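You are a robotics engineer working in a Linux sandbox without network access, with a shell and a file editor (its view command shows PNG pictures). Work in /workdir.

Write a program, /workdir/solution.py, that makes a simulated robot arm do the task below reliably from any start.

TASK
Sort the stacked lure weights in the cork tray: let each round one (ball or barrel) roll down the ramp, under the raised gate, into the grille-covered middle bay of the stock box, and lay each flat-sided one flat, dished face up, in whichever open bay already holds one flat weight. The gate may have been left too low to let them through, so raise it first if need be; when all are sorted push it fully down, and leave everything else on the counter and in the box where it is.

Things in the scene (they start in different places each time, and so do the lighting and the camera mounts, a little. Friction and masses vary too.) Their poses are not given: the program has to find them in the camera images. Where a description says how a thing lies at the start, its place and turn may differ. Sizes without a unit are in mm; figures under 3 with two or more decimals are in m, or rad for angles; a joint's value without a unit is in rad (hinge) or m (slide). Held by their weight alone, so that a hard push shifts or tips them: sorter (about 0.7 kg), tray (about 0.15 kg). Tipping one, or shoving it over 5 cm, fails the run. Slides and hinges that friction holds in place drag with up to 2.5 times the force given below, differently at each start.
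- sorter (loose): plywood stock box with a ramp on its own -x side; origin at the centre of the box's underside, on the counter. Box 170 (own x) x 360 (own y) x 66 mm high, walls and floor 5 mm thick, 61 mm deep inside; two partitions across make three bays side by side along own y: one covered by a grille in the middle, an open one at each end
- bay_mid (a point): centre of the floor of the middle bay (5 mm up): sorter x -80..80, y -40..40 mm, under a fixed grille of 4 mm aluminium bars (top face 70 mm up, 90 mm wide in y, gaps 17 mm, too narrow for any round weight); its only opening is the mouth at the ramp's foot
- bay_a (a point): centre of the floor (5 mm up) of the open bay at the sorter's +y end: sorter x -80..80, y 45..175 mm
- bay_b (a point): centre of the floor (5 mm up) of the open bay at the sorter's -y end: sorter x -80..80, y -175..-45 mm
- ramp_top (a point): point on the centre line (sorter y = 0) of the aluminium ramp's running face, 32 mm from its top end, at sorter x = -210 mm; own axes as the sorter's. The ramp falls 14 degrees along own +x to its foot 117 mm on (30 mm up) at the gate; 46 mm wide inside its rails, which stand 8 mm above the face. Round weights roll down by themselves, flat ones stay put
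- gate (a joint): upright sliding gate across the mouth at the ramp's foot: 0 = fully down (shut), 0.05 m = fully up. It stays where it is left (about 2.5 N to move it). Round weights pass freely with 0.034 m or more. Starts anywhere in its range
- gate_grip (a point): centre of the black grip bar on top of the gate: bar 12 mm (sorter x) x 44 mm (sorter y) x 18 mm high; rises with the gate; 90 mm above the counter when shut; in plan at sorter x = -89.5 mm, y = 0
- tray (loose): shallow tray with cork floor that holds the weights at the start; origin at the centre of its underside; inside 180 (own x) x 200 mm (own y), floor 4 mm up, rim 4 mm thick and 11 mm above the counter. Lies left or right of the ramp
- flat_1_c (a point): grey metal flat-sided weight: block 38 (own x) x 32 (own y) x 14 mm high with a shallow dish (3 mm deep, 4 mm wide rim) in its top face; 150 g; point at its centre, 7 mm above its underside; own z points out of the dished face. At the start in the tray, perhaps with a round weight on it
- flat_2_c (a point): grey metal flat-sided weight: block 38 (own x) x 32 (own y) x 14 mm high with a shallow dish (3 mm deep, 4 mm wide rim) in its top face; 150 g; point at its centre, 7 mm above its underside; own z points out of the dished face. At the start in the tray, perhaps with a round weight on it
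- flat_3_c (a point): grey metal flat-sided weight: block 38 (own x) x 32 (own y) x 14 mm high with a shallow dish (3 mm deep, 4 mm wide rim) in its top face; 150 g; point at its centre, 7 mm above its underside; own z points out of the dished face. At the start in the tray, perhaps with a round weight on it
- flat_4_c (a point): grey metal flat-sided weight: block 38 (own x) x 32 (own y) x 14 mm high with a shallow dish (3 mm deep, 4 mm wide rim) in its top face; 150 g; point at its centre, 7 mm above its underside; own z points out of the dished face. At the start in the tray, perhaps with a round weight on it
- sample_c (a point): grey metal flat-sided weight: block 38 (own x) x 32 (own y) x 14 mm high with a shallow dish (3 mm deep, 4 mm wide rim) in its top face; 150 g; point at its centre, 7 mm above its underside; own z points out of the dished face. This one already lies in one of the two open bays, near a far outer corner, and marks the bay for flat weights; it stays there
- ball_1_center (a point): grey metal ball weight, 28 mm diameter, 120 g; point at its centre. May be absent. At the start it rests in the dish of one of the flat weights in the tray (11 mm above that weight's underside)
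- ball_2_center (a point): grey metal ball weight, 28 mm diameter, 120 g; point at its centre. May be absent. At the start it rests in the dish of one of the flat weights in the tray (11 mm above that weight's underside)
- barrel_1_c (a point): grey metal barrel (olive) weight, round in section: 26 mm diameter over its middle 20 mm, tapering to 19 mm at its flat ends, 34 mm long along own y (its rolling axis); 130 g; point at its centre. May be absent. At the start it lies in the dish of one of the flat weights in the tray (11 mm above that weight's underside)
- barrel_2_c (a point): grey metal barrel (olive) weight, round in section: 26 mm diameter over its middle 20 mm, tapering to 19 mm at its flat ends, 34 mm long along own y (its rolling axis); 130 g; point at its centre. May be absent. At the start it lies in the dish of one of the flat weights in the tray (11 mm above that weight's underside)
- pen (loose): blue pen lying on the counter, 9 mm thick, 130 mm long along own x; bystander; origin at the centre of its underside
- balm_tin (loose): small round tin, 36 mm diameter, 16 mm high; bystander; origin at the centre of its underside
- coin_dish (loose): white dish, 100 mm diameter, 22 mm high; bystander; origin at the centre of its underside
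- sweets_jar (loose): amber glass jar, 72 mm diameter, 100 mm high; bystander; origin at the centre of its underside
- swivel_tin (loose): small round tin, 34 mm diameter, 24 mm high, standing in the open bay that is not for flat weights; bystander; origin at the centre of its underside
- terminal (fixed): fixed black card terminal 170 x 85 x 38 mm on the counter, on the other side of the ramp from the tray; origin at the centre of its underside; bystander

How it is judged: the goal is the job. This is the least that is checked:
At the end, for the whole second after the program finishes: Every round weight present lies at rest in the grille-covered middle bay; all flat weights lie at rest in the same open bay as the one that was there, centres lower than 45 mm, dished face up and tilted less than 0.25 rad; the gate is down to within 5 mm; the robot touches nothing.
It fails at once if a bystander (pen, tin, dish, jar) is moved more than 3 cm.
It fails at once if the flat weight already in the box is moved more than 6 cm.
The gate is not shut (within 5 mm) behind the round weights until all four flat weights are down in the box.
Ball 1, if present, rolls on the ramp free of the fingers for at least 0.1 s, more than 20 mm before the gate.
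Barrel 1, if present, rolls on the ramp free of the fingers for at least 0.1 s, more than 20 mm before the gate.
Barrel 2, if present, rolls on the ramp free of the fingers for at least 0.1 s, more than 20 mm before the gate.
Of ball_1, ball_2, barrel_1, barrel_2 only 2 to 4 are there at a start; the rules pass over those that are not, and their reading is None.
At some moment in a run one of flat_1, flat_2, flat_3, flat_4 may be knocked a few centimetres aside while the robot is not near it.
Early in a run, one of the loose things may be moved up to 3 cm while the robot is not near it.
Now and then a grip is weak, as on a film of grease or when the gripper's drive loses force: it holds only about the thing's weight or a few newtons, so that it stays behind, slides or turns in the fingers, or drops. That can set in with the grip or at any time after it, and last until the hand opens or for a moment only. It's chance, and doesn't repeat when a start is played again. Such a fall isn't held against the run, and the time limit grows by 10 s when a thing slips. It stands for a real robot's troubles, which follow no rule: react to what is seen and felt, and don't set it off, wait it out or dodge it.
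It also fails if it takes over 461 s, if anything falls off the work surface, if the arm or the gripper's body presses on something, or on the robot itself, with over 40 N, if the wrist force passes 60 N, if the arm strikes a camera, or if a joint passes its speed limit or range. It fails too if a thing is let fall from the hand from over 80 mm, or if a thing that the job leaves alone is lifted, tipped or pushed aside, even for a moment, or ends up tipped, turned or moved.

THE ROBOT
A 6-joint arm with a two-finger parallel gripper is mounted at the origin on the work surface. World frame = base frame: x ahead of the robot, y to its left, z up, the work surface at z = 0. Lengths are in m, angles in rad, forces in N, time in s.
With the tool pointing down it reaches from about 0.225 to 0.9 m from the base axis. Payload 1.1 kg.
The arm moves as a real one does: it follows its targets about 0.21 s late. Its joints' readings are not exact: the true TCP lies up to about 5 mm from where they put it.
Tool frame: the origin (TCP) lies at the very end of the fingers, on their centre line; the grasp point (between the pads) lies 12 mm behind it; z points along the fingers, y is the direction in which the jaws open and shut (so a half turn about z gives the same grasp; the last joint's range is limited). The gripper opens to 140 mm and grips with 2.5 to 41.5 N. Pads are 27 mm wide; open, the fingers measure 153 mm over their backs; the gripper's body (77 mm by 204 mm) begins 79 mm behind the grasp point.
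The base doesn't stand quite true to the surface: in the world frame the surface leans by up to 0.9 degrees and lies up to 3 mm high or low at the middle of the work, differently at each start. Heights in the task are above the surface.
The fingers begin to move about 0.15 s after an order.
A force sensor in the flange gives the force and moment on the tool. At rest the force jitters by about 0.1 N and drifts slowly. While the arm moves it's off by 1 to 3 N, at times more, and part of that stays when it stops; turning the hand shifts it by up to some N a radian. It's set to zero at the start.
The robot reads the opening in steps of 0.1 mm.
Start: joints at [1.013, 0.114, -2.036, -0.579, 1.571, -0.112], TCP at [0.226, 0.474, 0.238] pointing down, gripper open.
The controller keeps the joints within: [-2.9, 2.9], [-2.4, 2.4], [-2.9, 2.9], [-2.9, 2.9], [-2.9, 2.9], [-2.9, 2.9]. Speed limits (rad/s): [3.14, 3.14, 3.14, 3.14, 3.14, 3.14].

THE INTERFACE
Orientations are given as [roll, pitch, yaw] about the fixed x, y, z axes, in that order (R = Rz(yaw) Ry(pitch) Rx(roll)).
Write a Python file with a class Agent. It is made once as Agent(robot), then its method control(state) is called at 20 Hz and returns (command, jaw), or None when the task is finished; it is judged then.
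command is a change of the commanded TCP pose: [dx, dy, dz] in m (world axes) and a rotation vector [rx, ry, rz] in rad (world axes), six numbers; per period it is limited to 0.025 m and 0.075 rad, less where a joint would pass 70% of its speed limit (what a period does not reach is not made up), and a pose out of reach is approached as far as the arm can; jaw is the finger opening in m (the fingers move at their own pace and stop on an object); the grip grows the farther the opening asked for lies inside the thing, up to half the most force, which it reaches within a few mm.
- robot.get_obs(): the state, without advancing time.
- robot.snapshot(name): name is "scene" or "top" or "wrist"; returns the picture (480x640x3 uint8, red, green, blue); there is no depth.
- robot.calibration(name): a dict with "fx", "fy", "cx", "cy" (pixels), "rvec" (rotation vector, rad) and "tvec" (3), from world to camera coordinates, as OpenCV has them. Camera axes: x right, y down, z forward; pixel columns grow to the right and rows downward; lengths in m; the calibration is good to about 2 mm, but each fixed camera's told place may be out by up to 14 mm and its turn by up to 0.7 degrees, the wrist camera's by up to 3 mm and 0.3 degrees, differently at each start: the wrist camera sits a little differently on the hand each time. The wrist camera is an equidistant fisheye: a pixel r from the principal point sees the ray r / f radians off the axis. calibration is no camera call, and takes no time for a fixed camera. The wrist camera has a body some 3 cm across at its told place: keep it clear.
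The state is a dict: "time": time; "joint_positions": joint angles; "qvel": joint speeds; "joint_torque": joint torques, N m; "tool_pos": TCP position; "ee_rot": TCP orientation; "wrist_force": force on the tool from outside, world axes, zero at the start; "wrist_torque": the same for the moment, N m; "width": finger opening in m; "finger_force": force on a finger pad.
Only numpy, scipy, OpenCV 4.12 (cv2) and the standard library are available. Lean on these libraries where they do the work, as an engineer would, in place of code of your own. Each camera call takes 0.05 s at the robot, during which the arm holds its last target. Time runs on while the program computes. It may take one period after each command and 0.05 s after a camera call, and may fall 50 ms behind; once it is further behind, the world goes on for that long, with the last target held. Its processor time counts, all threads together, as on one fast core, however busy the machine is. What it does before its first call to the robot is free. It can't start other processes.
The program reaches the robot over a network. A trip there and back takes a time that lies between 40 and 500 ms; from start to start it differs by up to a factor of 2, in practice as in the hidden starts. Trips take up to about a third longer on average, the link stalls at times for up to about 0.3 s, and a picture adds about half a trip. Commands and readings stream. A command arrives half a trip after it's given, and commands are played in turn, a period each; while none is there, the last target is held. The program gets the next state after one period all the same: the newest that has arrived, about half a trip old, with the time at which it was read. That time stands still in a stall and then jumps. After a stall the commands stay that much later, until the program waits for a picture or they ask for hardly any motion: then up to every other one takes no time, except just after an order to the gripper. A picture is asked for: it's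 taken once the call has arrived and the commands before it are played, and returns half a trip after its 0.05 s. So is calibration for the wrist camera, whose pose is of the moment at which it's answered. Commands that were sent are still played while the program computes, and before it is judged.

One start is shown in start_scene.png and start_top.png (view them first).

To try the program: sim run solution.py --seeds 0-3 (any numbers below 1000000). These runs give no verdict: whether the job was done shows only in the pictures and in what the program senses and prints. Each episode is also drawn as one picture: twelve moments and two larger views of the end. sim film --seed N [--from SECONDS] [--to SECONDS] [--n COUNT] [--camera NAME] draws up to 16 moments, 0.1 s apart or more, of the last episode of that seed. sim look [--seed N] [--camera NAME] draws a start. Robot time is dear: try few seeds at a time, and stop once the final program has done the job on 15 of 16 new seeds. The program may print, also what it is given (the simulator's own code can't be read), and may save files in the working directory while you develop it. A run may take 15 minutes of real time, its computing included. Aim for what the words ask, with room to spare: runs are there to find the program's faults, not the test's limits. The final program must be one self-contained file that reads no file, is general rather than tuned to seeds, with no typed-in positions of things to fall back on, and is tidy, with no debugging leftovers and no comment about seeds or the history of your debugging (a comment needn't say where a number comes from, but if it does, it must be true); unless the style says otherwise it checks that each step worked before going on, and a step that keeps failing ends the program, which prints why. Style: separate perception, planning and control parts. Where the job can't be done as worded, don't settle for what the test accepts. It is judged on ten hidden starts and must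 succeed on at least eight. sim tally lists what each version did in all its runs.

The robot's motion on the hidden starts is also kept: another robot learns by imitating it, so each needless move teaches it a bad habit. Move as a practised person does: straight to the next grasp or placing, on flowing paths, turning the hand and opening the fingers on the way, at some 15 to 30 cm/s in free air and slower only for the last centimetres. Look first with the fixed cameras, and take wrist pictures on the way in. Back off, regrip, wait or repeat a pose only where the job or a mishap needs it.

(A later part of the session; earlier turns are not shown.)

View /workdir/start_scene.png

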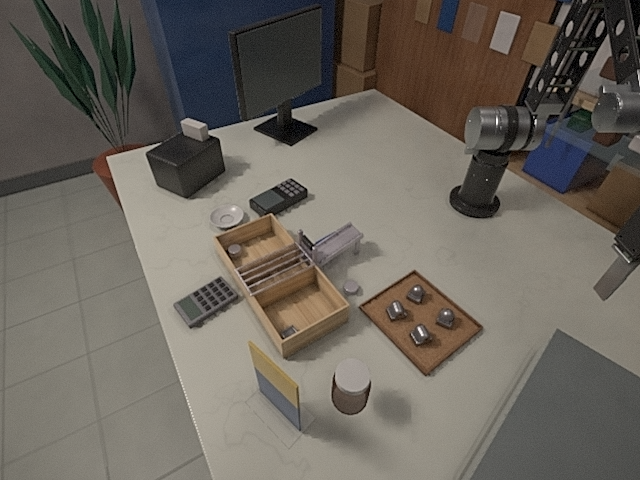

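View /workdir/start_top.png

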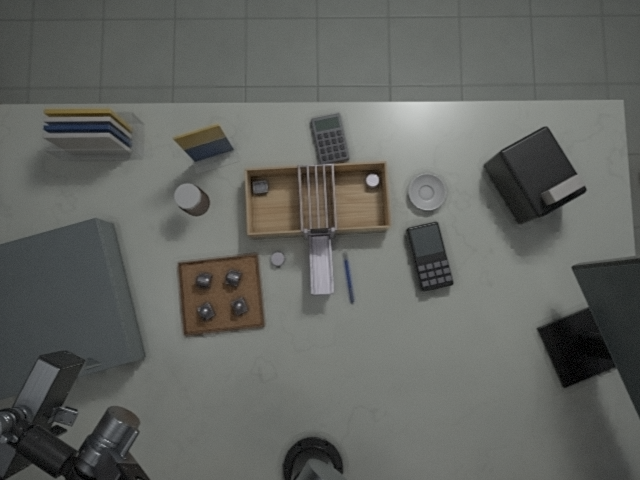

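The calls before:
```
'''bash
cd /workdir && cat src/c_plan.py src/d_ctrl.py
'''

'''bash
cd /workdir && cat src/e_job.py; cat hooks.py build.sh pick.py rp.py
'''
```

```text

# ----------------------------------------------------------------------------------------
# Planning: grasps, places to lay things, routes
# ----------------------------------------------------------------------------------------

HOVER = 80 * MM             # TCP above the ground for a picture of what lies on it
CARRY = 100 * MM            # TCP above the counter over the box
OVER_GATE = 175 * MM
GATE_KEEP_OUT = 86 * MM     # distance the TCP keeps from the gate's middle when passing it
CAMERA_AHEAD = 77 * MM      # of the TCP, along the tool's x
RELEASE_GAP = 6 * MM        # how much wider than a weight the fingers open to let it go
RELEASE_X = RAMP_TOP_X + 8 * MM


def pose(position, yaw, pitch=0.0):
    """A hand pose: pointing down, turned by `yaw`, then swung by `pitch` about the jaws' axis."""
    return np.r_[position[:3], yaw, pitch]


def placed(half, centre, yaw):
    """Plan outline of a rectangle."""
    return (rectangle(half) @ turn_z(yaw).T)[:, :2] + np.asarray(centre)[:2]


def gap(a, b):
    """Separation of two convex plan outlines; negative if they overlap."""
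    best = -np.inf
    for p, q in ((a, b), (b, a)):
        along = np.roll(p, -1, 0) - p
        normals = along[:, ::-1] * (1, -1) / np.linalg.norm(along, axis=1, keepdims=True)
        best = max(best, ((q @ normals.T).min(0) - (p * normals).sum(1)).max())
    return best


def as_obstacle(thing):
    """A thing as an obstacle: (plan outline, height of its top)."""
    if thing.kind == "ball":
        outline = circle(1.05 * RADIUS["ball"], count=8)[:, :2] + thing.centre[:2]
    elif thing.kind == "barrel":
        outline = placed((RADIUS["barrel"], BARREL_PROFILE[-1, 0]), thing.centre, thing.yaw)
    else:
        outline = thing.top_face()[:, :2]
    return outline, thing.centre[2] + half_height(thing.kind)


def block(frame, half, centre, top):
    middle = frame.to_world([*centre, top])
    return placed(half, middle, frame.yaw), middle[2]


def gate_obstacle(box):
    return block(box, GATE_HALF, GATE_GRIP[:2], GATE_GRIP[2] + GATE_TRAVEL + GATE_BAR_HALF[2])


def obstacles_in(place, but=None):
    """The walls of the tray or a bay and the things in it, but for one and what that lies on."""
    thick, obstacles = 5 * MM, []
    for axis, sign in itertools.product((0, 1), (1, -1)):
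        middle, size = np.array(place.centre), place.half + thick
        middle[axis] += sign * (place.half[axis] + thick / 2)
        size[axis] = thick / 2
        obstacles.append(block(place.frame, size, middle, place.rim))
    for thing in place.things + place.glimpsed:
        if but is None or plan_distance(thing.centre, but.centre) > 12 * MM:
            obstacles += [as_obstacle(t) for t in thing.with_rider()]
    return obstacles


def fixtures(scene, ground):
    """The parts of box and tray that stand in the way of a grasp on some ground."""
    box = scene.box
    obstacles = [gate_obstacle(box), block(box, BOX_HALF, (0, 0), GRILLE_TOP),
                 block(scene.tray.frame, TRAY_HALF, (0, 0), TRAY_RIM)]
    for x in np.arange(RAMP_END_X + 0.01, RAMP_FOOT_X, 0.02):
        top = ramp_height(x - 0.01)
        obstacles += [block(box, (0.01, 1.5 * MM), (x, s * (RAMP_HALF_WIDTH + 1.5 * MM)), top + RAIL_HEIGHT)
                      for s in (1, -1)]
        if ground != "ramp":
            obstacles.append(block(box, (0.01, RAMP_HALF_WIDTH), (x, 0), top))
    return obstacles


def hand_clearance(tcp, yaw, size, opening, obstacles):
    """Least plan distance from the hand to whatever reaches up to it.

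    The fingers count over their whole stroke between `opening` and the thing's `size`, so
    that nothing else gets pinched.
    """
    jaw_axis = turn_z(yaw)[:, 1]
    parts = [(placed(BODY_HALF, tcp, yaw), tcp[2] + BODY_ABOVE_TCP - 5 * MM, 0.0)]
    inner, outer = size / 2, opening / 2 + FINGER_THICKNESS
    for side in (1, -1):
        finger = placed((FINGER_HALF_WIDTH, (outer - inner) / 2), tcp + side * (outer + inner) / 2 * jaw_axis, yaw)
        parts.append((finger, tcp[2] - MM, 0.05))        # the fingers thicken upward
    return min((gap(part, outline) - taper * (top - bottom) for part, bottom, taper in parts
                for outline, top in obstacles if top > bottom), default=1.0)


@dataclass
class Grasp:
    thing: Thing
    tcp: np.ndarray
    yaw: float
    size: float              # of the thing between the pads
    opening: float           # on the way in
    clearance: float

    @property
    def depth(self):
        """How far the finger tips reach below the thing's centre."""
        return self.thing.centre[2] - self.tcp[2]

    def held_half(self):
        """Half sizes of a held flat weight along the tool's x, y and z."""
        half = BLOCKS[self.thing.kind]
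        return np.array([half[0] + half[1] - self.size / 2, self.size / 2, half[2]])


def plan_grasp(thing, obstacles, preferred_yaw):
    """The grasp from above with the least turning that leaves the fingers room.

    Round weights are held a little below their middle, above the flat weight under them;
    barrels by their ends, so that they are let go square to the ramp.
    """
    if thing.kind == "ball":
        turns = np.radians(sorted(range(-90, 90, 15), key=abs))
        ways, depths = [(preferred_yaw + t, 2 * RADIUS["ball"]) for t in turns], (6, 3)
    elif thing.kind == "barrel":
        ways, depths = [(thing.yaw, 2 * BARREL_PROFILE[-1, 0])], (6, 3, -2.5)
    else:
        half = BLOCKS[thing.kind]
        ways, depths = [(thing.yaw + np.pi / 2, 2 * half[0])], (3, -1.5)
        if thing.kind == "flat":
            ways.insert(0, (thing.yaw, 2 * half[1]))
    obstacles = [o for o in obstacles if o[1] > thing.centre[2] - 8 * MM]
    best_cost, best = np.inf, None
    for (yaw, size), depth, spare in itertools.product(ways, depths, (14, 9, 5)):
        yaw = preferred_yaw + wrap(yaw - preferred_yaw, np.pi)
        cost = (0.2 * abs(yaw - preferred_yaw) + 0.2 * (size > 35 * MM)
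                + 0.2 * (depths[0] - depth) + 0.04 * (14 - spare))
        if cost < best_cost:
            tcp, opening = thing.centre - depth * MM * UP, size + spare * MM
            clearance = hand_clearance(tcp, yaw, size, opening, obstacles)
            cost += 0.5 * max(0.0, 3 - clearance / MM)
            if cost < best_cost:
                best_cost, best = cost, Grasp(thing, tcp, yaw, size, opening, clearance)
    return best


def next_grasp(tray, things, position, preferred_yaw):
    """Of some things in the tray: round weights first, free ones first, then the nearest."""
    tops = sorted((t.rider or t for t in things),
                  key=lambda t: (t.group != "round", plan_distance(t.centre, position)))
    best = None
    for thing in tops:
        grasp = plan_grasp(thing, obstacles_in(tray, thing), preferred_yaw)
        if grasp.clearance > 1.5 * MM:
            return grasp
        if best is None or grasp.clearance > best.clearance:
            best = grasp
    return best


def plan_fallen_grasp(scene, thing, ground):
    """A grasp for a weight wherever it fell; None if the box or the tray is in the way."""
    yaw = scene.box.yaw
    fixed = (obstacles_in(ground, thing) + [gate_obstacle(scene.box)] if isinstance(ground, Place)
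             else fixtures(scene, ground))
    floor = thing.centre[2] - half_height(thing.kind)
    for height in (0.04, 0.01):      # of the clutter: if it cannot be got round, it may be low
        clutter = [(placed((MM, MM), p, 0), floor + height) for p in scene.clutter if ground == "counter"]
        grasp = plan_grasp(thing, fixed + clutter, yaw)
        if grasp.clearance > MM:
            return grasp
    if hand_clearance(grasp.tcp, grasp.yaw, grasp.size, grasp.opening, fixed) < -MM:
        grasp = plan_grasp(thing, fixed, yaw)
        return grasp if grasp.clearance > -2 * MM else None
    return grasp


def plan_release(box, grasp):
    """Hand pose that lets a round weight go just above the ramp, finger tips over the rails."""
    over_rails = RAIL_HEIGHT + FINGER_HALF_WIDTH * np.tan(RAMP_SLOPE) + 2.5 * MM
    over_face = RADIUS[grasp.thing.kind] / np.cos(RAMP_SLOPE) + 3 * MM - grasp.depth
    return pose(box.to_world([RELEASE_X, 0, ramp_height(RELEASE_X) + max(over_rails, over_face)]), box.yaw)


def plan_slot(bay, grasp):
    """Hand pose that lays the held flat weight on free floor of its bay.

    The bay fills in rows along the partition, each from the far end, so that the weights
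    already laid stay in sight. The hand turns only if there is no room otherwise.
    """
    box, side, half = bay.frame, np.sign(bay.centre[1]), grasp.held_half()
    obstacles, gate = obstacles_in(bay), gate_obstacle(bay.frame)
    height, opening = BOX_FLOOR + half[2] + MM - grasp.depth, grasp.size + RELEASE_GAP
    reach = np.array([half[0], opening / 2 + FINGER_THICKNESS + 3.5 * MM])
    for room, turn in itertools.product((5.5 * MM, 3 * MM), (0.0, side * np.pi / 2)):
        free = BAY_HALF - (reach[::-1] if turn else reach) - room - 0.5 * MM
        rows = BAY_Y + np.arange(-free[1], free[1], 3 * MM)
        if not turn:         # the gripper's body stays near the box, away from the bystanders
            rows = rows[rows + BODY_HALF[1] < BOX_HALF[1] + 54 * MM]
        for y, x in itertools.product(rows, np.arange(free[0], -free[0], -2 * MM)):
            tcp, yaw = box.to_world([x, side * y, height]), box.yaw + turn
            if (all(plan_distance(tcp, t.centre) > 32 * MM + room for t in bay.things)
                    and hand_clearance(tcp, yaw, grasp.size, opening, [gate]) >= room
                    and all(gap(placed(half, tcp, yaw), outline) >= room for outline, _ in obstacles)
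                    and hand_clearance(tcp, yaw, grasp.size, opening, obstacles) >= room):
                return pose(tcp, yaw)
    raise JobError("there is no free floor left in the bay")


def plan_set_down(tray, grasp, yaw):
    """Hand pose that sets a flat weight down on free cork, on the side toward the robot."""
    obstacles, half = obstacles_in(tray), grasp.held_half()
    spots = [tray.frame.to_world([x, y, TRAY_FLOOR + half[2] + MM - grasp.depth])
             for x, y in itertools.product(np.arange(-0.06, 0.061, 0.01), repeat=2)]

    def merit(tcp):
        room = min(gap(placed((0.03, 0.035), tcp, yaw), outline) for outline, _ in obstacles)
        return min(room, 5 * MM) - 0.02 * tcp[0] - 0.01 * plan_distance(tcp, tray.frame.origin)

    return pose(max(spots, key=merit), yaw)


def plan_quarter_turn(thing, yaw):
    """Hand poses that pick a flat weight up and set it down tipped over about the jaws' axis.

    The hand swings from 45 degrees on one side to 45 on the other. Also returns the
    weight's size between the pads.
    """
    half = BLOCKS[thing.kind]
    own_yaw = yaw + wrap(thing.yaw - yaw, np.pi)
    if thing.kind != "flat" or abs(own_yaw - yaw) > np.pi / 4:
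        own_yaw, half = yaw + wrap(thing.yaw + np.pi / 2 - yaw, np.pi), half[[1, 0, 2]]
    ahead = turn_z(own_yaw)[:, 0]
    corner = FINGER_HALF_WIDTH * np.sqrt(0.5) + 2 * MM       # of a pad, below the TCP
    along, down = (min(h - corner, 4 * MM) for h in (half[0], half[2]))
    start = thing.centre + along * ahead - down * UP
    end = thing.centre + (half[0] - half[2] + MM - along) * UP - down * ahead
    return pose(start, own_yaw, -np.pi / 4), pose(end, own_yaw, np.pi / 4), 2 * half[1]


def viewpoint(place, point, yaw, height):
    """Hand pose over a point of a bay, drawn back until the camera is inside the bay's walls."""
    frame = place.frame
    eye = frame.to_local(point + CAMERA_AHEAD * turn_z(yaw)[:, 0])[:2] - place.centre
    shift = np.clip(eye, -place.half + 0.025, place.half - 0.025) - eye
    return pose(frame.to_world(np.r_[frame.to_local(point)[:2] + shift, height]), yaw)


def plan_search_view(scene, point):
    """Hand pose from which the wrist camera sees what fell near a point, past the fingers."""
    box, yaw = scene.box, scene.box.yaw
    ground, surface = scene.ground_at(point)
    if ground in (scene.bay, scene.tin_bay):
        hand = viewpoint(ground, surface - 0.045 * turn_z(yaw)[:, 0], yaw, 0.12)
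    else:
        hand = pose(surface - 0.05 * turn_z(yaw)[:, 0], yaw)
        hand[2] = max(surface[2] + 0.06, box.origin[2] + 0.115)
    if plan_distance(hand, box.to_world(GATE_GRIP)) < GATE_KEEP_OUT + 0.02:
        hand[2] = box.origin[2] + OVER_GATE
    return hand


def detour(start, end, box):
    """Plan points, if any are needed, by which the fingers pass clear of the gate."""
    gate = box.to_world(GATE_GRIP)[:2]
    a, b = start[:2] - gate, end[:2] - gate
    radius = min(GATE_KEEP_OUT, np.linalg.norm(a) - MM, np.linalg.norm(b) - MM)
    along = b - a
    if np.linalg.norm(a + along * np.clip(-a @ along / (along @ along + 1e-9), 0, 1)) >= radius:
        return []
    bearing = np.arctan2(a[1], a[0])
    sweep = wrap(np.arctan2(b[1], b[0]) - bearing)
    first = bearing + np.sign(sweep) * np.arccos(radius / np.linalg.norm(a))
    last = bearing + sweep - np.sign(sweep) * np.arccos(radius / np.linalg.norm(b))
    count = 1 + int(abs(last - first))
    step = (last - first) / count
    angles = first + step * (np.arange(count) + 0.5)
    return list(gate + radius / np.cos(step / 2) * np.c_[np.cos(angles), np.sin(angles)])


def safe_height(start, end, box, over_gate):
    """The TCP height that clears what stands under a straight way."""
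    x, y, _ = box.to_local(np.linspace(start[:3], end[:3], 40)).T
    if over_gate and (np.hypot(x - GATE_GRIP[0], y) < GATE_KEEP_OUT).any():
        return box.origin[2] + OVER_GATE
    over_box = (np.abs(x) < BOX_HALF[0] + 0.04) & (np.abs(y) < BOX_HALF[1] + 0.04)
    over_ramp = (np.abs(y) < 0.07) & (x > RAMP_END_X - 0.04) & (x < 0)
    return box.origin[2] + (CARRY if (over_box | over_ramp).any() else HOVER)


def route(start, end, box):
    """Waypoints of a transfer: up, across while turning, around or over the gate, and down."""
    gate = box.to_world(GATE_GRIP)
    over_gate = (min(plan_distance(start, gate), plan_distance(end, gate)) < 0.055
                 or min(start[2], end[2]) > box.origin[2] + OVER_GATE - 0.01)
    points = np.array([start[:2], *([] if over_gate else detour(start, end, box)), end[:2]])
    share = np.cumsum(np.r_[1e-9, np.linalg.norm(np.diff(points, axis=0), axis=1)])
    share /= share[-1]
    waypoints = start + np.outer(share, end - start)
    waypoints[:, :2] = points
    waypoints[0] = start
    for i in range(len(points) - 1):
        level = safe_height(waypoints[i], waypoints[i + 1], box, over_gate)
        waypoints[i, 2] = max(waypoints[i, 2], level)
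        if i + 2 < len(points):
            waypoints[i + 1, 2] = max(waypoints[i + 1, 2], level)
    if end[2] < level - 5 * MM:      # stay high until the way down is free
        for part in np.linspace(0, 1, 21):
            last = waypoints[-2] + part * (end - waypoints[-2])
            if safe_height(last, end, box, over_gate) < end[2] + 0.01:
                break
        last[2] = max(last[2], level)
        return [*waypoints[:-1], last, end]
    return list(waypoints)


def approach(start, end, clear):
    """Waypoints down to a pose: lined up with it by `clear` above, then straight down."""
    above = end.copy()
    above[2] = max(end[2], min(start[2], end[2] + clear))
    return [above, end]


# ----------------------------------------------------------------------------------------
# Control
# ----------------------------------------------------------------------------------------

SPEED = 0.27                # in free air
ACCELERATION = 0.8
TURN_LENGTH = 0.21          # path length that a radian of turning counts for
SQUEEZE = 10 * MM           # how far inside a thing the fingers are sent to hold it
WEAK_GRIP = 12.0            # N on a pad; a sound grip has about 20
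BUMP = 10.0                 # N upward on the tool that ends a way down
SETTLE = 0.3                # s for the arm to reach its last target


def rounded(waypoints, radius):
    """A dense path along waypoints, each corner replaced by a parabola."""
    keep = np.r_[True, np.linalg.norm(np.diff(waypoints, axis=0), axis=1) > 0.05 * MM]
    waypoints = waypoints[keep]
    pieces, u = [waypoints[:1]], np.linspace(0, 1, 14)[:, None]
    for before, corner, after in zip(waypoints, waypoints[1:], waypoints[2:]):
        a, b = (corner + (p - corner) * min(0.49, radius / np.linalg.norm(p - corner))
                for p in (before, after))
        pieces.append((1 - u) ** 2 * a + 2 * u * (1 - u) * corner + u ** 2 * b)
    path = np.vstack(pieces + [waypoints[-1:]])
    length = np.r_[0, np.cumsum(np.linalg.norm(np.diff(path, axis=0), axis=1))]
    s = np.linspace(0, length[-1], int(length[-1] / MM) + 4)
    return s, np.stack([np.interp(s, length, column) for column in path.T], axis=1)


def trajectory(waypoints, speed, end_speed, radius):
    """One pose per period along the waypoints, slowing in bends and for the last centimetres."""
    weights = np.array([1, 1, 1, TURN_LENGTH, 1.5 * TURN_LENGTH])
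    s, path = rounded(np.array(waypoints) * weights, radius)
    if s[-1] < 0.05 * MM:
        return np.array(waypoints[-1:])
    step = s[1]
    second = np.gradient(np.gradient(path[:, :3], step, axis=0), step, axis=0)
    bend = np.linalg.norm(gaussian_filter1d(second, 3, axis=0), axis=1)
    v = np.minimum(speed, np.sqrt(ACCELERATION / (bend + 1e-6)))
    v = np.minimum(v, end_speed + 4.0 * np.maximum(s[-1] - s - 5 * MM, 0))
    v[0] = v[-1] = 0
    rise = 2 * ACCELERATION * s
    speeding_up = np.minimum.accumulate(v ** 2 - rise) + rise
    slowing_down = np.minimum.accumulate((v ** 2 + rise)[::-1])[::-1] - rise
    v = np.sqrt(np.maximum(0, np.minimum(speeding_up, slowing_down)))
    t = np.r_[0, np.cumsum(2 * step / (v[1:] + v[:-1]))]
    ticks = np.arange(-1, np.ceil(t[-1] / PERIOD) + 3) * PERIOD
    poses = np.stack([np.interp(ticks, t, column) for column in path.T], axis=1) / weights
    return (poses[:-2] + poses[1:-1] + poses[2:])[1:] / 3


def orientation(hand):
    return Rotation.from_euler("xyz", [np.pi, hand[4], hand[3]])


class Arm:
    """Streams commands; every motion is a generator that yields one command per period."""

    def __init__(self, state):
        self.state = state
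        self.pose = pose(state["tool_pos"], state["ee_rot"][2])      # as commanded
        self.jaw = FULL_OPENING
        self.hold = None         # the least opening at which the weight is still in the fingers
        self.lost_at = None      # where the TCP was when it was found gone

    def sense(self, state):
        self.state = state
        if self.hold is not None and state["width"] < self.hold:
            self.hold, self.lost_at = None, np.array(state["tool_pos"])

    def resync(self, state):
        """Take the reading of the resting, upright hand as the commanded pose."""
        self.sense(state)
        self.pose = pose(state["tool_pos"], self.pose[3] + wrap(state["ee_rot"][2] - self.pose[3]))

    def step(self, target):
        turn = (orientation(target) * orientation(self.pose).inv()).as_rotvec()
        shift, self.pose = target[:3] - self.pose[:3], np.array(target)
        return np.r_[shift, turn], self.jaw

    def wait(self, seconds):
        for _ in range(round(seconds / PERIOD)):
            yield self.step(self.pose)

    def move(self, waypoints, speed=SPEED, end_speed=SPEED, radius=0.05, jaw=None, jaw_after=0.0, guard=False):
        """Follow waypoints, sending the fingers to `jaw` once `jaw_after` of the way is behind.

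        Goes gently while the grip feels weak. Stops and returns False if the weight gets
        lost or, with `guard`, if the hand comes down on something.
        """
        poses = np.vstack([self.pose, trajectory([self.pose, *waypoints], speed, end_speed, radius)])
        holding, unloaded = self.hold is not None, self.state["wrist_force"][2]
        at, pace, last = 0.0, 1.0, len(poses) - 1
        while at < last:
            if guard and self.state["wrist_force"][2] - unloaded > BUMP:
                yield from self.back_off()
                return False
            lost = holding and self.hold is None
            weak = holding and self.state["finger_force"] < WEAK_GRIP
            pace += np.clip((0.0 if lost else 0.4 if weak else 1.0) - pace, -0.2, 0.1)
            if lost and pace < 0.01:
                return False
            if jaw is not None and plan_distance(self.pose, poses[0]) + abs(self.pose[2] - poses[0, 2]) >= jaw_after:
                self.jaw = jaw
            at = min(at + pace, last)
            index = min(int(at), last - 1)
            yield self.step(poses[index] + (at - index) * (poses[index + 1] - poses[index]))
        return not (holding and self.hold is None)

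    def back_off(self):
        """Take the command back to just above where the hand was stopped."""
        height = self.state["tool_pos"][2] + MM
        while self.pose[2] < height - 0.01 * MM:
            yield self.step(self.pose + pose(min(height - self.pose[2], 0.012) * UP, 0.0))

    def lower(self, end, clear, jaw=None, feel=0.0):
        """Come down to a pose, slowly at the end; feeling the way over the last `feel` of it."""
        arrived = yield from self.move(approach(self.pose, end + pose(feel * UP, 0.0), clear - feel),
                                       end_speed=0.04, radius=0.025, jaw=jaw, guard=True)
        if arrived and feel:
            arrived = yield from self.move([end], speed=0.012, guard=True)
        if arrived:
            yield from self.wait(0.1)        # the fingers answer sooner than the arm
        return arrived

    def grip(self, size):
        """Close on a thing; True if just one of that size is between the pads."""
        self.jaw, widths = max(size - SQUEEZE, 0.0), []
        for _ in range(50):
            yield self.step(self.pose)
            widths.append(self.state["width"])
            if -2.2 * MM < widths[-1] - size < 1.2 * MM and self.state["finger_force"] > 1:
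                self.hold, self.lost_at = widths[-1] - 4 * MM, None
                return True
            stalled = self.state["finger_force"] > 1 and len(widths) > 8 and np.ptp(widths[-8:]) < 0.2 * MM
            if stalled or widths[-1] < self.jaw + 1.5 * MM:
                break
        return False

    def release(self, opening):
        self.jaw = opening
        yield from self.wait(0.3)
        self.hold = None

    def press_down(self, floor, force):
        """Press on by the millimetre, down to a height, until the tool feels a hard stop."""
        while True:
            for _ in range(30):
                yield self.step(self.pose)
                if self.state["wrist_force"][2] > force:
                    return True
                if _ > 16 and np.abs(self.state["qvel"]).max() < 0.01:
                    break
            if self.pose[2] < floor:
                return False
            yield self.step(self.pose - pose(MM * UP, 0.0))
```

```text

# ----------------------------------------------------------------------------------------
# The job
# ----------------------------------------------------------------------------------------

GATE_RAISED = 43 * MM       # midway between letting the weights pass and the end stop
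GATE_ENOUGH = GATE_PASSES + 2.5 * MM      # a measured height that allows for its error
DISH_SHOWS = 0.06           # least contrast of a dish that faces up
TRIES = 4


class Job:
    """The order of the work. Its steps are generators that yield the arm's commands."""

    def __init__(self, robot, arm):
        self.arm, self.cameras = arm, Cameras(robot)
        self.home = arm.pose.copy()
        self.scene = None
        self.owed = {"flat": FLAT_COUNT, "round": None}      # weights still to be sorted
        self.gate_unchecked = self.ramp_unchecked = False
        self.fallen = None       # (group, place) of a weight that is to be picked up again
        self.setbacks = 0

    def report(self, text):
        print(f"{self.arm.state['time']:6.1f} s  {text}")

    def setback(self, text):
        """Note a step that failed; too many in a row end the job."""
        self.report(text)
        self.setbacks += 1
        if self.setbacks > TRIES + 1:
            raise JobError(f"{self.setbacks} setbacks in a row, the last: {text}")

    def run(self):
        top, side_view = self.cameras.fixed("top"), self.cameras.fixed("scene")
        self.cameras.read_mount()
        self.scene = Scene(top)
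        lift = self.scene.gate_lift(side_view)
        self.report(f"gate {lift}")
        if lift is None or lift < GATE_ENOUGH:
            yield from self.raise_gate()
        while True:
            if self.fallen:
                yield from self.recover(*self.fallen)
            elif self.owed["round"] is None or self.scene.tray.things:
                yield from self.sort_next()
            elif any(self.owed.values()):
                yield from self.recover(max(self.owed, key=self.owed.get), self.scene.tray.frame.origin)
            elif (yield from self.inspect()):
                break
        yield from self.shut_gate()
        self.report("sorted, gate shut")

    # Moving and looking

    def travel(self, end, jaw=None):
        """Go to a pose through free air; the fingers move once they are clear of where they were."""
        waypoints = route(self.arm.pose, end, self.scene.box)
        clear = max(waypoints[0][2] - self.arm.pose[2] - 0.015, 0.0)
        jaw = jaw if self.cameras.calibrated else FULL_OPENING
        return (yield from self.arm.move(waypoints, jaw=jaw, jaw_after=clear))

    def look(self, place=None, settle=SETTLE):
        """A wrist picture, from which the tray or the box is located anew."""
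        for _ in range(TRIES):
            yield from self.arm.wait(settle)
            view, state = self.cameras.wrist(self.arm.hold is not None)
            self.arm.resync(state)
            old = place and place.frame
            if place is None or self.scene.locate(view, place):
                if place and plan_distance(old.origin, place.frame.origin) > .003: self.report(f"{place.name} {place.frame.params*1000} moved {(place.frame.params-old.params)[:4]*1000}")
                return view
            self.report(f"cannot make out the {place.name}; looking from higher up")
            yield from self.arm.move([self.arm.pose + pose(0.04 * UP, 0.0)])
            settle = SETTLE
        raise JobError(f"the {place.name} is not where it was")

    def overview(self, yaw):
        """Hand pose from which the wrist camera sees all of the tray."""
        return pose(self.scene.tray.frame.origin + 0.11 * UP - 0.03 * turn_z(yaw)[:, 0], yaw)

    # The gate

    def at_gate(self, height, yaw, ahead=0.0):
        return pose(self.scene.box.to_world([GATE_GRIP[0] + ahead, 0, height]), yaw)

    def raise_gate(self):
        """Pull the gate up by its grip bar, held across its thickness."""
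        arm, scene = self.arm, self.scene
        for _ in range(TRIES):
            yield from self.travel(self.at_gate(OVER_GATE, scene.box.yaw + np.pi / 2, 0.015), 0.06)
            lift = measure_gate((yield from self.look(scene.bay)), scene.box)
            self.report(f"gate {lift}")
            if lift >= GATE_ENOUGH:
                return
            yaw, height, size = scene.box.yaw + np.pi / 2, GATE_GRIP[2] - 4 * MM, 2 * GATE_BAR_HALF[0]
            raised = ((yield from arm.lower(self.at_gate(height + lift, yaw), 0.04, size + 0.016))
                      and (yield from arm.grip(size))
                      and (yield from arm.move([self.at_gate(height + GATE_RAISED, yaw)], speed=0.06)))
            yield from arm.wait(0.15)
            yield from arm.release(size + 0.016)
            if raised:
                self.gate_unchecked = True
                return
            self.report("the gate slipped from the fingers")
        raise JobError("the gate cannot be raised")

    def shut_gate(self):
        """Push the gate down with the finger tips until it is felt to be at its stop."""
        arm, scene = self.arm, self.scene
        shut = GATE_GRIP[2] + GATE_BAR_HALF[2]
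        for _ in range(TRIES):
            yaw, unloaded = scene.box.yaw, arm.state["wrist_force"][2]
            yield from arm.move([self.at_gate(shut + GATE_TRAVEL + 4 * MM, yaw), self.at_gate(shut - 0.5 * MM, yaw)],
                                speed=0.08, end_speed=0.025, radius=0.01)
            stopped = yield from arm.press_down(self.at_gate(shut - 4 * MM, yaw)[2], unloaded + 10)
            left = scene.box.to_local(arm.state["tool_pos"])[2] - shut
            self.report(f"push {stopped} {left*1000:.1f}")
            if stopped and left < 3.5 * MM:
                yield from arm.move([arm.pose + pose(0.05 * UP, 0.0)])
                yield from arm.wait(SETTLE)
                return
            self.report("the gate did not reach its stop")
            yield from self.travel(self.at_gate(OVER_GATE, yaw))
            yield from self.look(scene.bay)
        raise JobError("the gate cannot be shut")

    # The weights

    def earlier_steps_worked(self):
        """Check with a fixed camera, while the arm settles, on the gate and on the ramp."""
        scene = self.scene
        if self.gate_unchecked:
            self.gate_unchecked = False
            lift = scene.gate_lift(self.cameras.fixed("scene"))
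            self.report(f"gate now {lift}")
            if lift is not None and lift < GATE_PASSES - 2.5 * MM:
                self.setback("the gate is still too low")
                yield from self.raise_gate()
                return False
        if self.ramp_unchecked:
            self.ramp_unchecked = False
            spot = scene.stuck_on_ramp(self.cameras.fixed("top"))
            self.report(f"ramp {scene.dbg[0]:.2f} {scene.dbg[1]:.2f}")
            if spot is not None:
                self.setback("something lies on the ramp")
                yield from self.clear_ramp(spot)
                return False
        return True

    def sort_next(self):
        """Take the next weight from the tray to where it belongs."""
        arm, scene, tray = self.arm, self.scene, self.scene.tray
        grasp = next_grasp(tray, tray.things, arm.pose, scene.box.yaw)
        if self.owed["round"] is None:
            yield from self.travel(self.overview(grasp.yaw if grasp else scene.box.yaw), 0.1)
        else:
            above = np.r_[grasp.tcp[:2], tray.frame.origin[2] + HOVER] - 0.015 * turn_z(grasp.yaw)[:, 0]
            yield from self.travel(pose(above, grasp.yaw), grasp.opening)
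        settle = 0.0 if self.gate_unchecked or self.ramp_unchecked else SETTLE
        if not (yield from self.earlier_steps_worked()):
            return
        view = yield from self.look(tray, settle)
        tray.update(view, TRAY_KINDS)
        self.report(" | ".join(f"{t.kind}{'+'+t.rider.kind if t.rider else ''} {t.centre[0]*1000:.0f} {t.centre[1]*1000:.0f}{'' if t in tray.seen else '?' if t in tray.things else '??'} m{t.misfit*100:.0f}" for t in tray.things + tray.glimpsed))
        self.owed["round"] = max(self.owed["round"] or 0, tray.count("round"))
        grasp = next_grasp(tray, tray.seen, arm.pose, scene.box.yaw)
        if grasp is None:
            self.setback("no weight is in full view here")
        else:
            yield from self.take(grasp, tray, view)

    def take(self, grasp, ground, view):
        """Pick a weight up from where a picture has just shown it, and deliver it."""
        arm, thing, tray = self.arm, grasp.thing, self.scene.tray
        face_up = thing.kind == "flat" and dish_contrast(view, thing) > DISH_SHOWS
        if thing.kind == "flat": self.report(f"dish {dish_contrast(view, thing):.2f} clear {grasp.clearance*1000:.1f}")
        if thing.group == "flat" and not face_up and ground is tray and self.room_to_tip(thing):
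            return (yield from self.tip_over(thing))
        listed = any(thing in t.with_rider() for t in tray.things)
        feel = 0.0 if listed and grasp.clearance > MM else 0.02
        clear = 0.045 if listed else 0.085
        if not ((yield from arm.lower(pose(grasp.tcp, grasp.yaw), clear, grasp.opening, feel))
                and (yield from arm.grip(grasp.size))):
            yield from arm.release(grasp.opening)
            if not listed:
                self.fallen = (thing.group, thing.centre)
        else:
            listed = False
        if isinstance(ground, Place) and not listed:
            ground.remove(thing)
        if arm.hold is None:
            return self.setback(f"the fingers did not close on the {thing.kind}")
        yield from (self.roll if thing.group == "round" else self.lay if face_up else self.set_down)(grasp)
        if arm.lost_at is not None:
            self.setback(f"the {thing.kind} slipped from the fingers")
            self.fallen = (thing.group, arm.lost_at)

    def delivered(self, group):
        self.owed[group] = max(self.owed[group] - 1, 0)
        self.setbacks = 0

    def roll(self, grasp):
        """Let the held round weight go at the top of the ramp."""
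        arm, scene = self.arm, self.scene
        watch = scene.box.to_world([-BOX_HALF[0] - CAMERA_AHEAD + 0.008, 0, 0.12])
        if not (yield from self.travel(pose(watch, scene.box.yaw))):
            return
        yield from self.look(scene.bay)
        if arm.hold is not None:
            yield from arm.lower(plan_release(scene.box, grasp), 0.025)
        if arm.hold is not None:
            yield from arm.release(grasp.size + RELEASE_GAP)
            yield from arm.wait(0.1)
        if arm.lost_at is None or (scene.ground_at(arm.lost_at)[0] == "ramp"
                                   and scene.box.to_local(arm.lost_at)[2] < 0.09):
            arm.lost_at, self.ramp_unchecked = None, True
            self.delivered("round")

    def lay(self, grasp):
        """Lay the held flat weight in its bay."""
        arm, bay = self.arm, self.scene.bay
        slot = plan_slot(bay, grasp)
        if not (yield from self.travel(viewpoint(bay, slot[:3], slot[3], CARRY))):
            return
        bay.update((yield from self.look(bay)), ("flat",))
        self.report("bay " + " | ".join(f"{bay.frame.to_local(t.centre)[:2]*1000}{'' if t in bay.seen else '?' if t in bay.things else '??'} m{t.misfit*100:.0f}" for t in bay.things + bay.glimpsed))
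        slot = plan_slot(bay, grasp)
        if arm.hold is not None:
            yield from arm.lower(slot, CARRY)
        if arm.hold is not None:
            yield from arm.release(grasp.size + RELEASE_GAP)
        if arm.lost_at is None:
            turn = np.pi / 2 if grasp.size > 35 * MM else 0.0
            bay.things.append(Thing("flat", slot[:3] + (grasp.depth - MM) * UP, slot[3] + turn))
            self.delivered("flat")

    def inspect(self):
        """From above the gate: are all the flat weights in their bay?"""
        scene = self.scene
        yield from self.travel(self.at_gate(OVER_GATE, scene.box.yaw), 0.0)
        view = yield from self.look(scene.bay)
        scene.bay.update(view, ("flat",))
        bay=scene.bay;self.report("bay " + " | ".join(f"{bay.frame.to_local(t.centre)[:2]*1000}{'' if t in bay.seen else '?' if t in bay.things else '??'} m{t.misfit*100:.0f} d{dish_contrast(view,t):.2f}" for t in bay.things + bay.glimpsed))
        short = FLAT_COUNT + 1 - len(scene.bay.things + scene.bay.glimpsed)
        if short > 0:
            self.setback(f"the bay is {short} short of flat weights")
            self.owed["flat"] = short
        return short <= 0

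    # Mishaps

    def recover(self, group, point):
        """Find a weight that is missing: first where it was last, then with the top camera."""
        self.fallen = None
        if (yield from self.visit(group, point)):
            return
        yield from self.travel(self.home, FULL_OPENING)
        yield from self.arm.wait(SETTLE)
        spots = self.scene.strays(self.cameras.fixed("top"), group)
        self.report(f"strays {np.array(spots)*1000}")
        for spot in spots[:3]:
            if (yield from self.visit(group, spot)):
                return
        if group == "flat":
            raise JobError("a flat weight is lost and cannot be found")
        self.report("the round weight is nowhere to be seen, so it is taken to have rolled in")
        self.delivered("round")

    def visit(self, group, point):
        """Look for a lost weight around a point and deal with it; False if it is not there."""
        scene = self.scene
        yield from self.travel(plan_search_view(scene, point), 0.11)
        view = yield from self.look()
        found = scene.find_fallen(view, group, point)
        if found is None:
            return False
        thing, ground = found
        self.report(f"found {thing} {getattr(ground,'name',ground)}")
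        if isinstance(ground, Place) and ground is not scene.tray and thing.kind == "flat":
            own = as_obstacle(thing)[0]
            if any(gap(own, as_obstacle(t)[0]) < -2 * MM for t in ground.things if t is not thing):
                thing.centre = thing.centre + FLAT_HALF[2] * UP      # it rests on another one
            elif (ground is scene.bay and thing in ground.seen and thing.misfit < 0.03
                  and dish_contrast(view, thing) > DISH_SHOWS):
                self.report("it fell into its bay and lies as it should")
                self.delivered("flat")
                return True
        grasp = plan_fallen_grasp(scene, thing, ground)
        if grasp is None:
            raise JobError(f"the {thing.kind} lies where the fingers cannot get at it")
        yield from self.take(grasp, ground, view)
        return True

    def clear_ramp(self, spot):
        """Free a round weight that did not roll in: raise the gate, or let it roll again."""
        lift = self.scene.gate_lift(self.cameras.fixed("scene"))
        if lift is None or lift < GATE_ENOUGH:
            yield from self.raise_gate()
            self.ramp_unchecked = self.gate_unchecked
            if self.gate_unchecked:
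                return
        self.owed["round"] += 1
        if not (yield from self.visit("round", spot)):
            self.delivered("round")

    def room_to_tip(self, thing):
        """Whether a flat weight lies where, and turned so that, the leaning hand can tip it."""
        tray, yaw = self.scene.tray, self.scene.box.yaw
        start, _, _ = plan_quarter_turn(thing, yaw)
        sweep = placed((0.028, 0.03), thing.centre, start[3])
        return (abs(start[3] - yaw) < 0.4
                and self.scene.box.to_local(thing.centre)[0] < -BOX_HALF[0] - 0.11
                and all(gap(sweep, outline) > 0 for outline, _ in obstacles_in(tray, thing)))

    def set_down(self, grasp):
        """Bring a flat weight that is not face up to where it can be tipped over."""
        arm, tray = self.arm, self.scene.tray
        spot = plan_set_down(tray, grasp, self.scene.box.yaw)
        if (yield from self.travel(pose(np.r_[spot[:2], tray.frame.origin[2] + HOVER], spot[3]))):
            yield from arm.lower(spot, HOVER)
        if arm.hold is not None:
            yield from arm.release(grasp.size + RELEASE_GAP)
            self.fallen = ("flat", spot[:3])
            self.setback("a flat weight does not lie dished face up")

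    def tip_over(self, thing):
        """Turn a flat weight in the tray a quarter turn about the jaws' axis."""
        arm = self.arm
        start, end, size = plan_quarter_turn(thing, self.scene.box.yaw)
        up = pose(0.045 * UP, 0.0)
        if (yield from arm.lower(start, 0.045, size + 0.014)) and (yield from arm.grip(size)):
            if (yield from arm.move([start + up, end + up, end], end_speed=0.04, radius=0.03)):
                yield from arm.wait(0.1)
        yield from arm.release(size + 0.014)
        yield from arm.move([arm.pose + up, pose(arm.pose[:3] + HOVER * UP, arm.pose[3])], radius=0.03)
        self.scene.tray.remove(thing)
        self.fallen = ("flat", thing.centre)
        self.setback("tipped a flat weight over")


class Agent:
    def __init__(self, robot):
        self.robot, self.arm, self.job, self.steps = robot, None, None, None

    def control(self, state):
        if self.arm is None:
            self.arm = Arm(state)
            self.job = Job(self.robot, self.arm)
            self.steps = self.job.run()
        self.arm.sense(state)
        try:
            return next(self.steps, None)
        except JobError as error:
            print(f"Stopped: {error}")
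            return None

import pickle as _pk, traceback as _tb
np.set_printoptions(precision=1,suppress=True,linewidth=200)
class _Rec:
    def __init__(s,r): s.r=r; s.shots=[]; s.cals={}
    def get_obs(s): return s.r.get_obs()
    def calibration(s,n):
        c=s.r.calibration(n); s.cals[n]=(c,s.r.get_obs()); return c
    def snapshot(s,n):
        im=s.r.snapshot(n); s.shots.append(dict(cam=n,img=im,st=s.r.get_obs())); return im
_A=Agent
DUMP=False
class Agent(_A):
    def __init__(s,robot):
        s.rec=_Rec(robot); s.log=[]; s.saved=0; s.nlog=0; s.was=False; s.n=0; s.open=0; s.dist=None; super().__init__(s.rec)
    def control(s,st):
        try: out=super().control(st)
        except Exception:
            print(_tb.format_exc()); out=None
        if INJECT and out is not None:
            a=s.arm;h=a.hold is not None and a.hold>.015
            if h and not s.was: s.n+=1; s.p0=a.pose.copy(); s.dist=INJECT.get(s.n)
            s.was=h
            if h and s.dist and plan_distance(a.pose,s.p0)>s.dist: s.open=3; s.size=a.hold+.004; s.dist=None; print('INJECT',s.n,a.pose*1000)
            if s.open: s.open-=1; out=(out[0],s.size+.003)
        s.log.append((st,s.arm.pose.copy(),s.arm.jaw))
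        if out is None or len(s.rec.shots)>s.saved:
            name='data/r_%07d.pkl'%int(abs(s.rec.cals['top'][0]['tvec'][0])*1e7)
            with open(name,'ab' if s.saved else 'wb') as f: _pk.dump(dict(shots=s.rec.shots[s.saved:],cals=s.rec.cals,log=s.log[s.nlog:]),f)
            if not s.saved: print(name)
            s.saved=len(s.rec.shots); s.nlog=len(s.log)
        return out
cat src/a_head.py src/b_perc.py src/c_plan.py src/d_ctrl.py src/e_job.py > solution.py; (cat solution.py hooks.py; echo "INJECT={$1}") > dev.py
from viz import *
I=[]
for a in sys.argv[1:]:
    f,ts=a.split(':');d=load(f'data/r_{f}.pkl')
    for t in ts.split(','):
        cam={'t':'top','s':'scene'}.get(t[0],'wrist');t=float(t.lstrip('ts'))
        s=min((x for x in d['shots'] if x['cam']==cam),key=lambda x:abs(x['st']['time']-t))
        im=s['img'][...,::-1].copy();cv2.putText(im,f+' %.1f'%s['st']['time'],(5,470),0,.8,(0,255,255),2);I.append(im)
cv2.imwrite('m.png',grid(I,3))
from viz import *
exec(open('solution.py').read())
S=globals()
class Run:
    def __init__(s,f):
        d=load(f);s.d=d;s.shots=d['shots'];s.f=f
        cal,st=d['cals']['wrist'];rot=Rotation.from_euler('xyz',st['ee_rot']).as_matrix().T
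        s.told=Camera.from_calibration(cal,True).moved(rot,-rot@st['tool_pos'])
        w=[x for x in s.shots if x['cam']=='wrist'];s.mount=calibrate_wrist(w[0]['img'],s.told,w[0]['st']['width'])
        v=s.view(s.shots[0]);b,t=find_box_and_tray(v);L=[.05,.05,1e-5,.3,1e-5,1e-5]
        s.box,s.tray=track(v,box_edges,b,L,.02),track(v,tray_edges,t,L,.02)
    def at(s,t,cam='wrist'): return min((x for x in s.shots if x['cam']==cam),key=lambda x:abs(x['st']['time']-t))
    def view(s,x):
        if x['cam']!='wrist': return View(x['img'],Camera.from_calibration(s.d['cals'][x['cam']][0]))
        st=x['st'];return View(x['img'],s.mount.moved(Rotation.from_euler('xyz',st['ee_rot']).as_matrix(),st['tool_pos']),hand_outlines(s.mount,st['width']))
def crop(im,cam,P,r,z):
    c=cam.project(P);return cv2.getRectSubPix(im,(2*r*z,2*r*z),tuple(map(float,(c+.5)*z)))
SG=[.05,.05,.005,.3,.008,.008]
```

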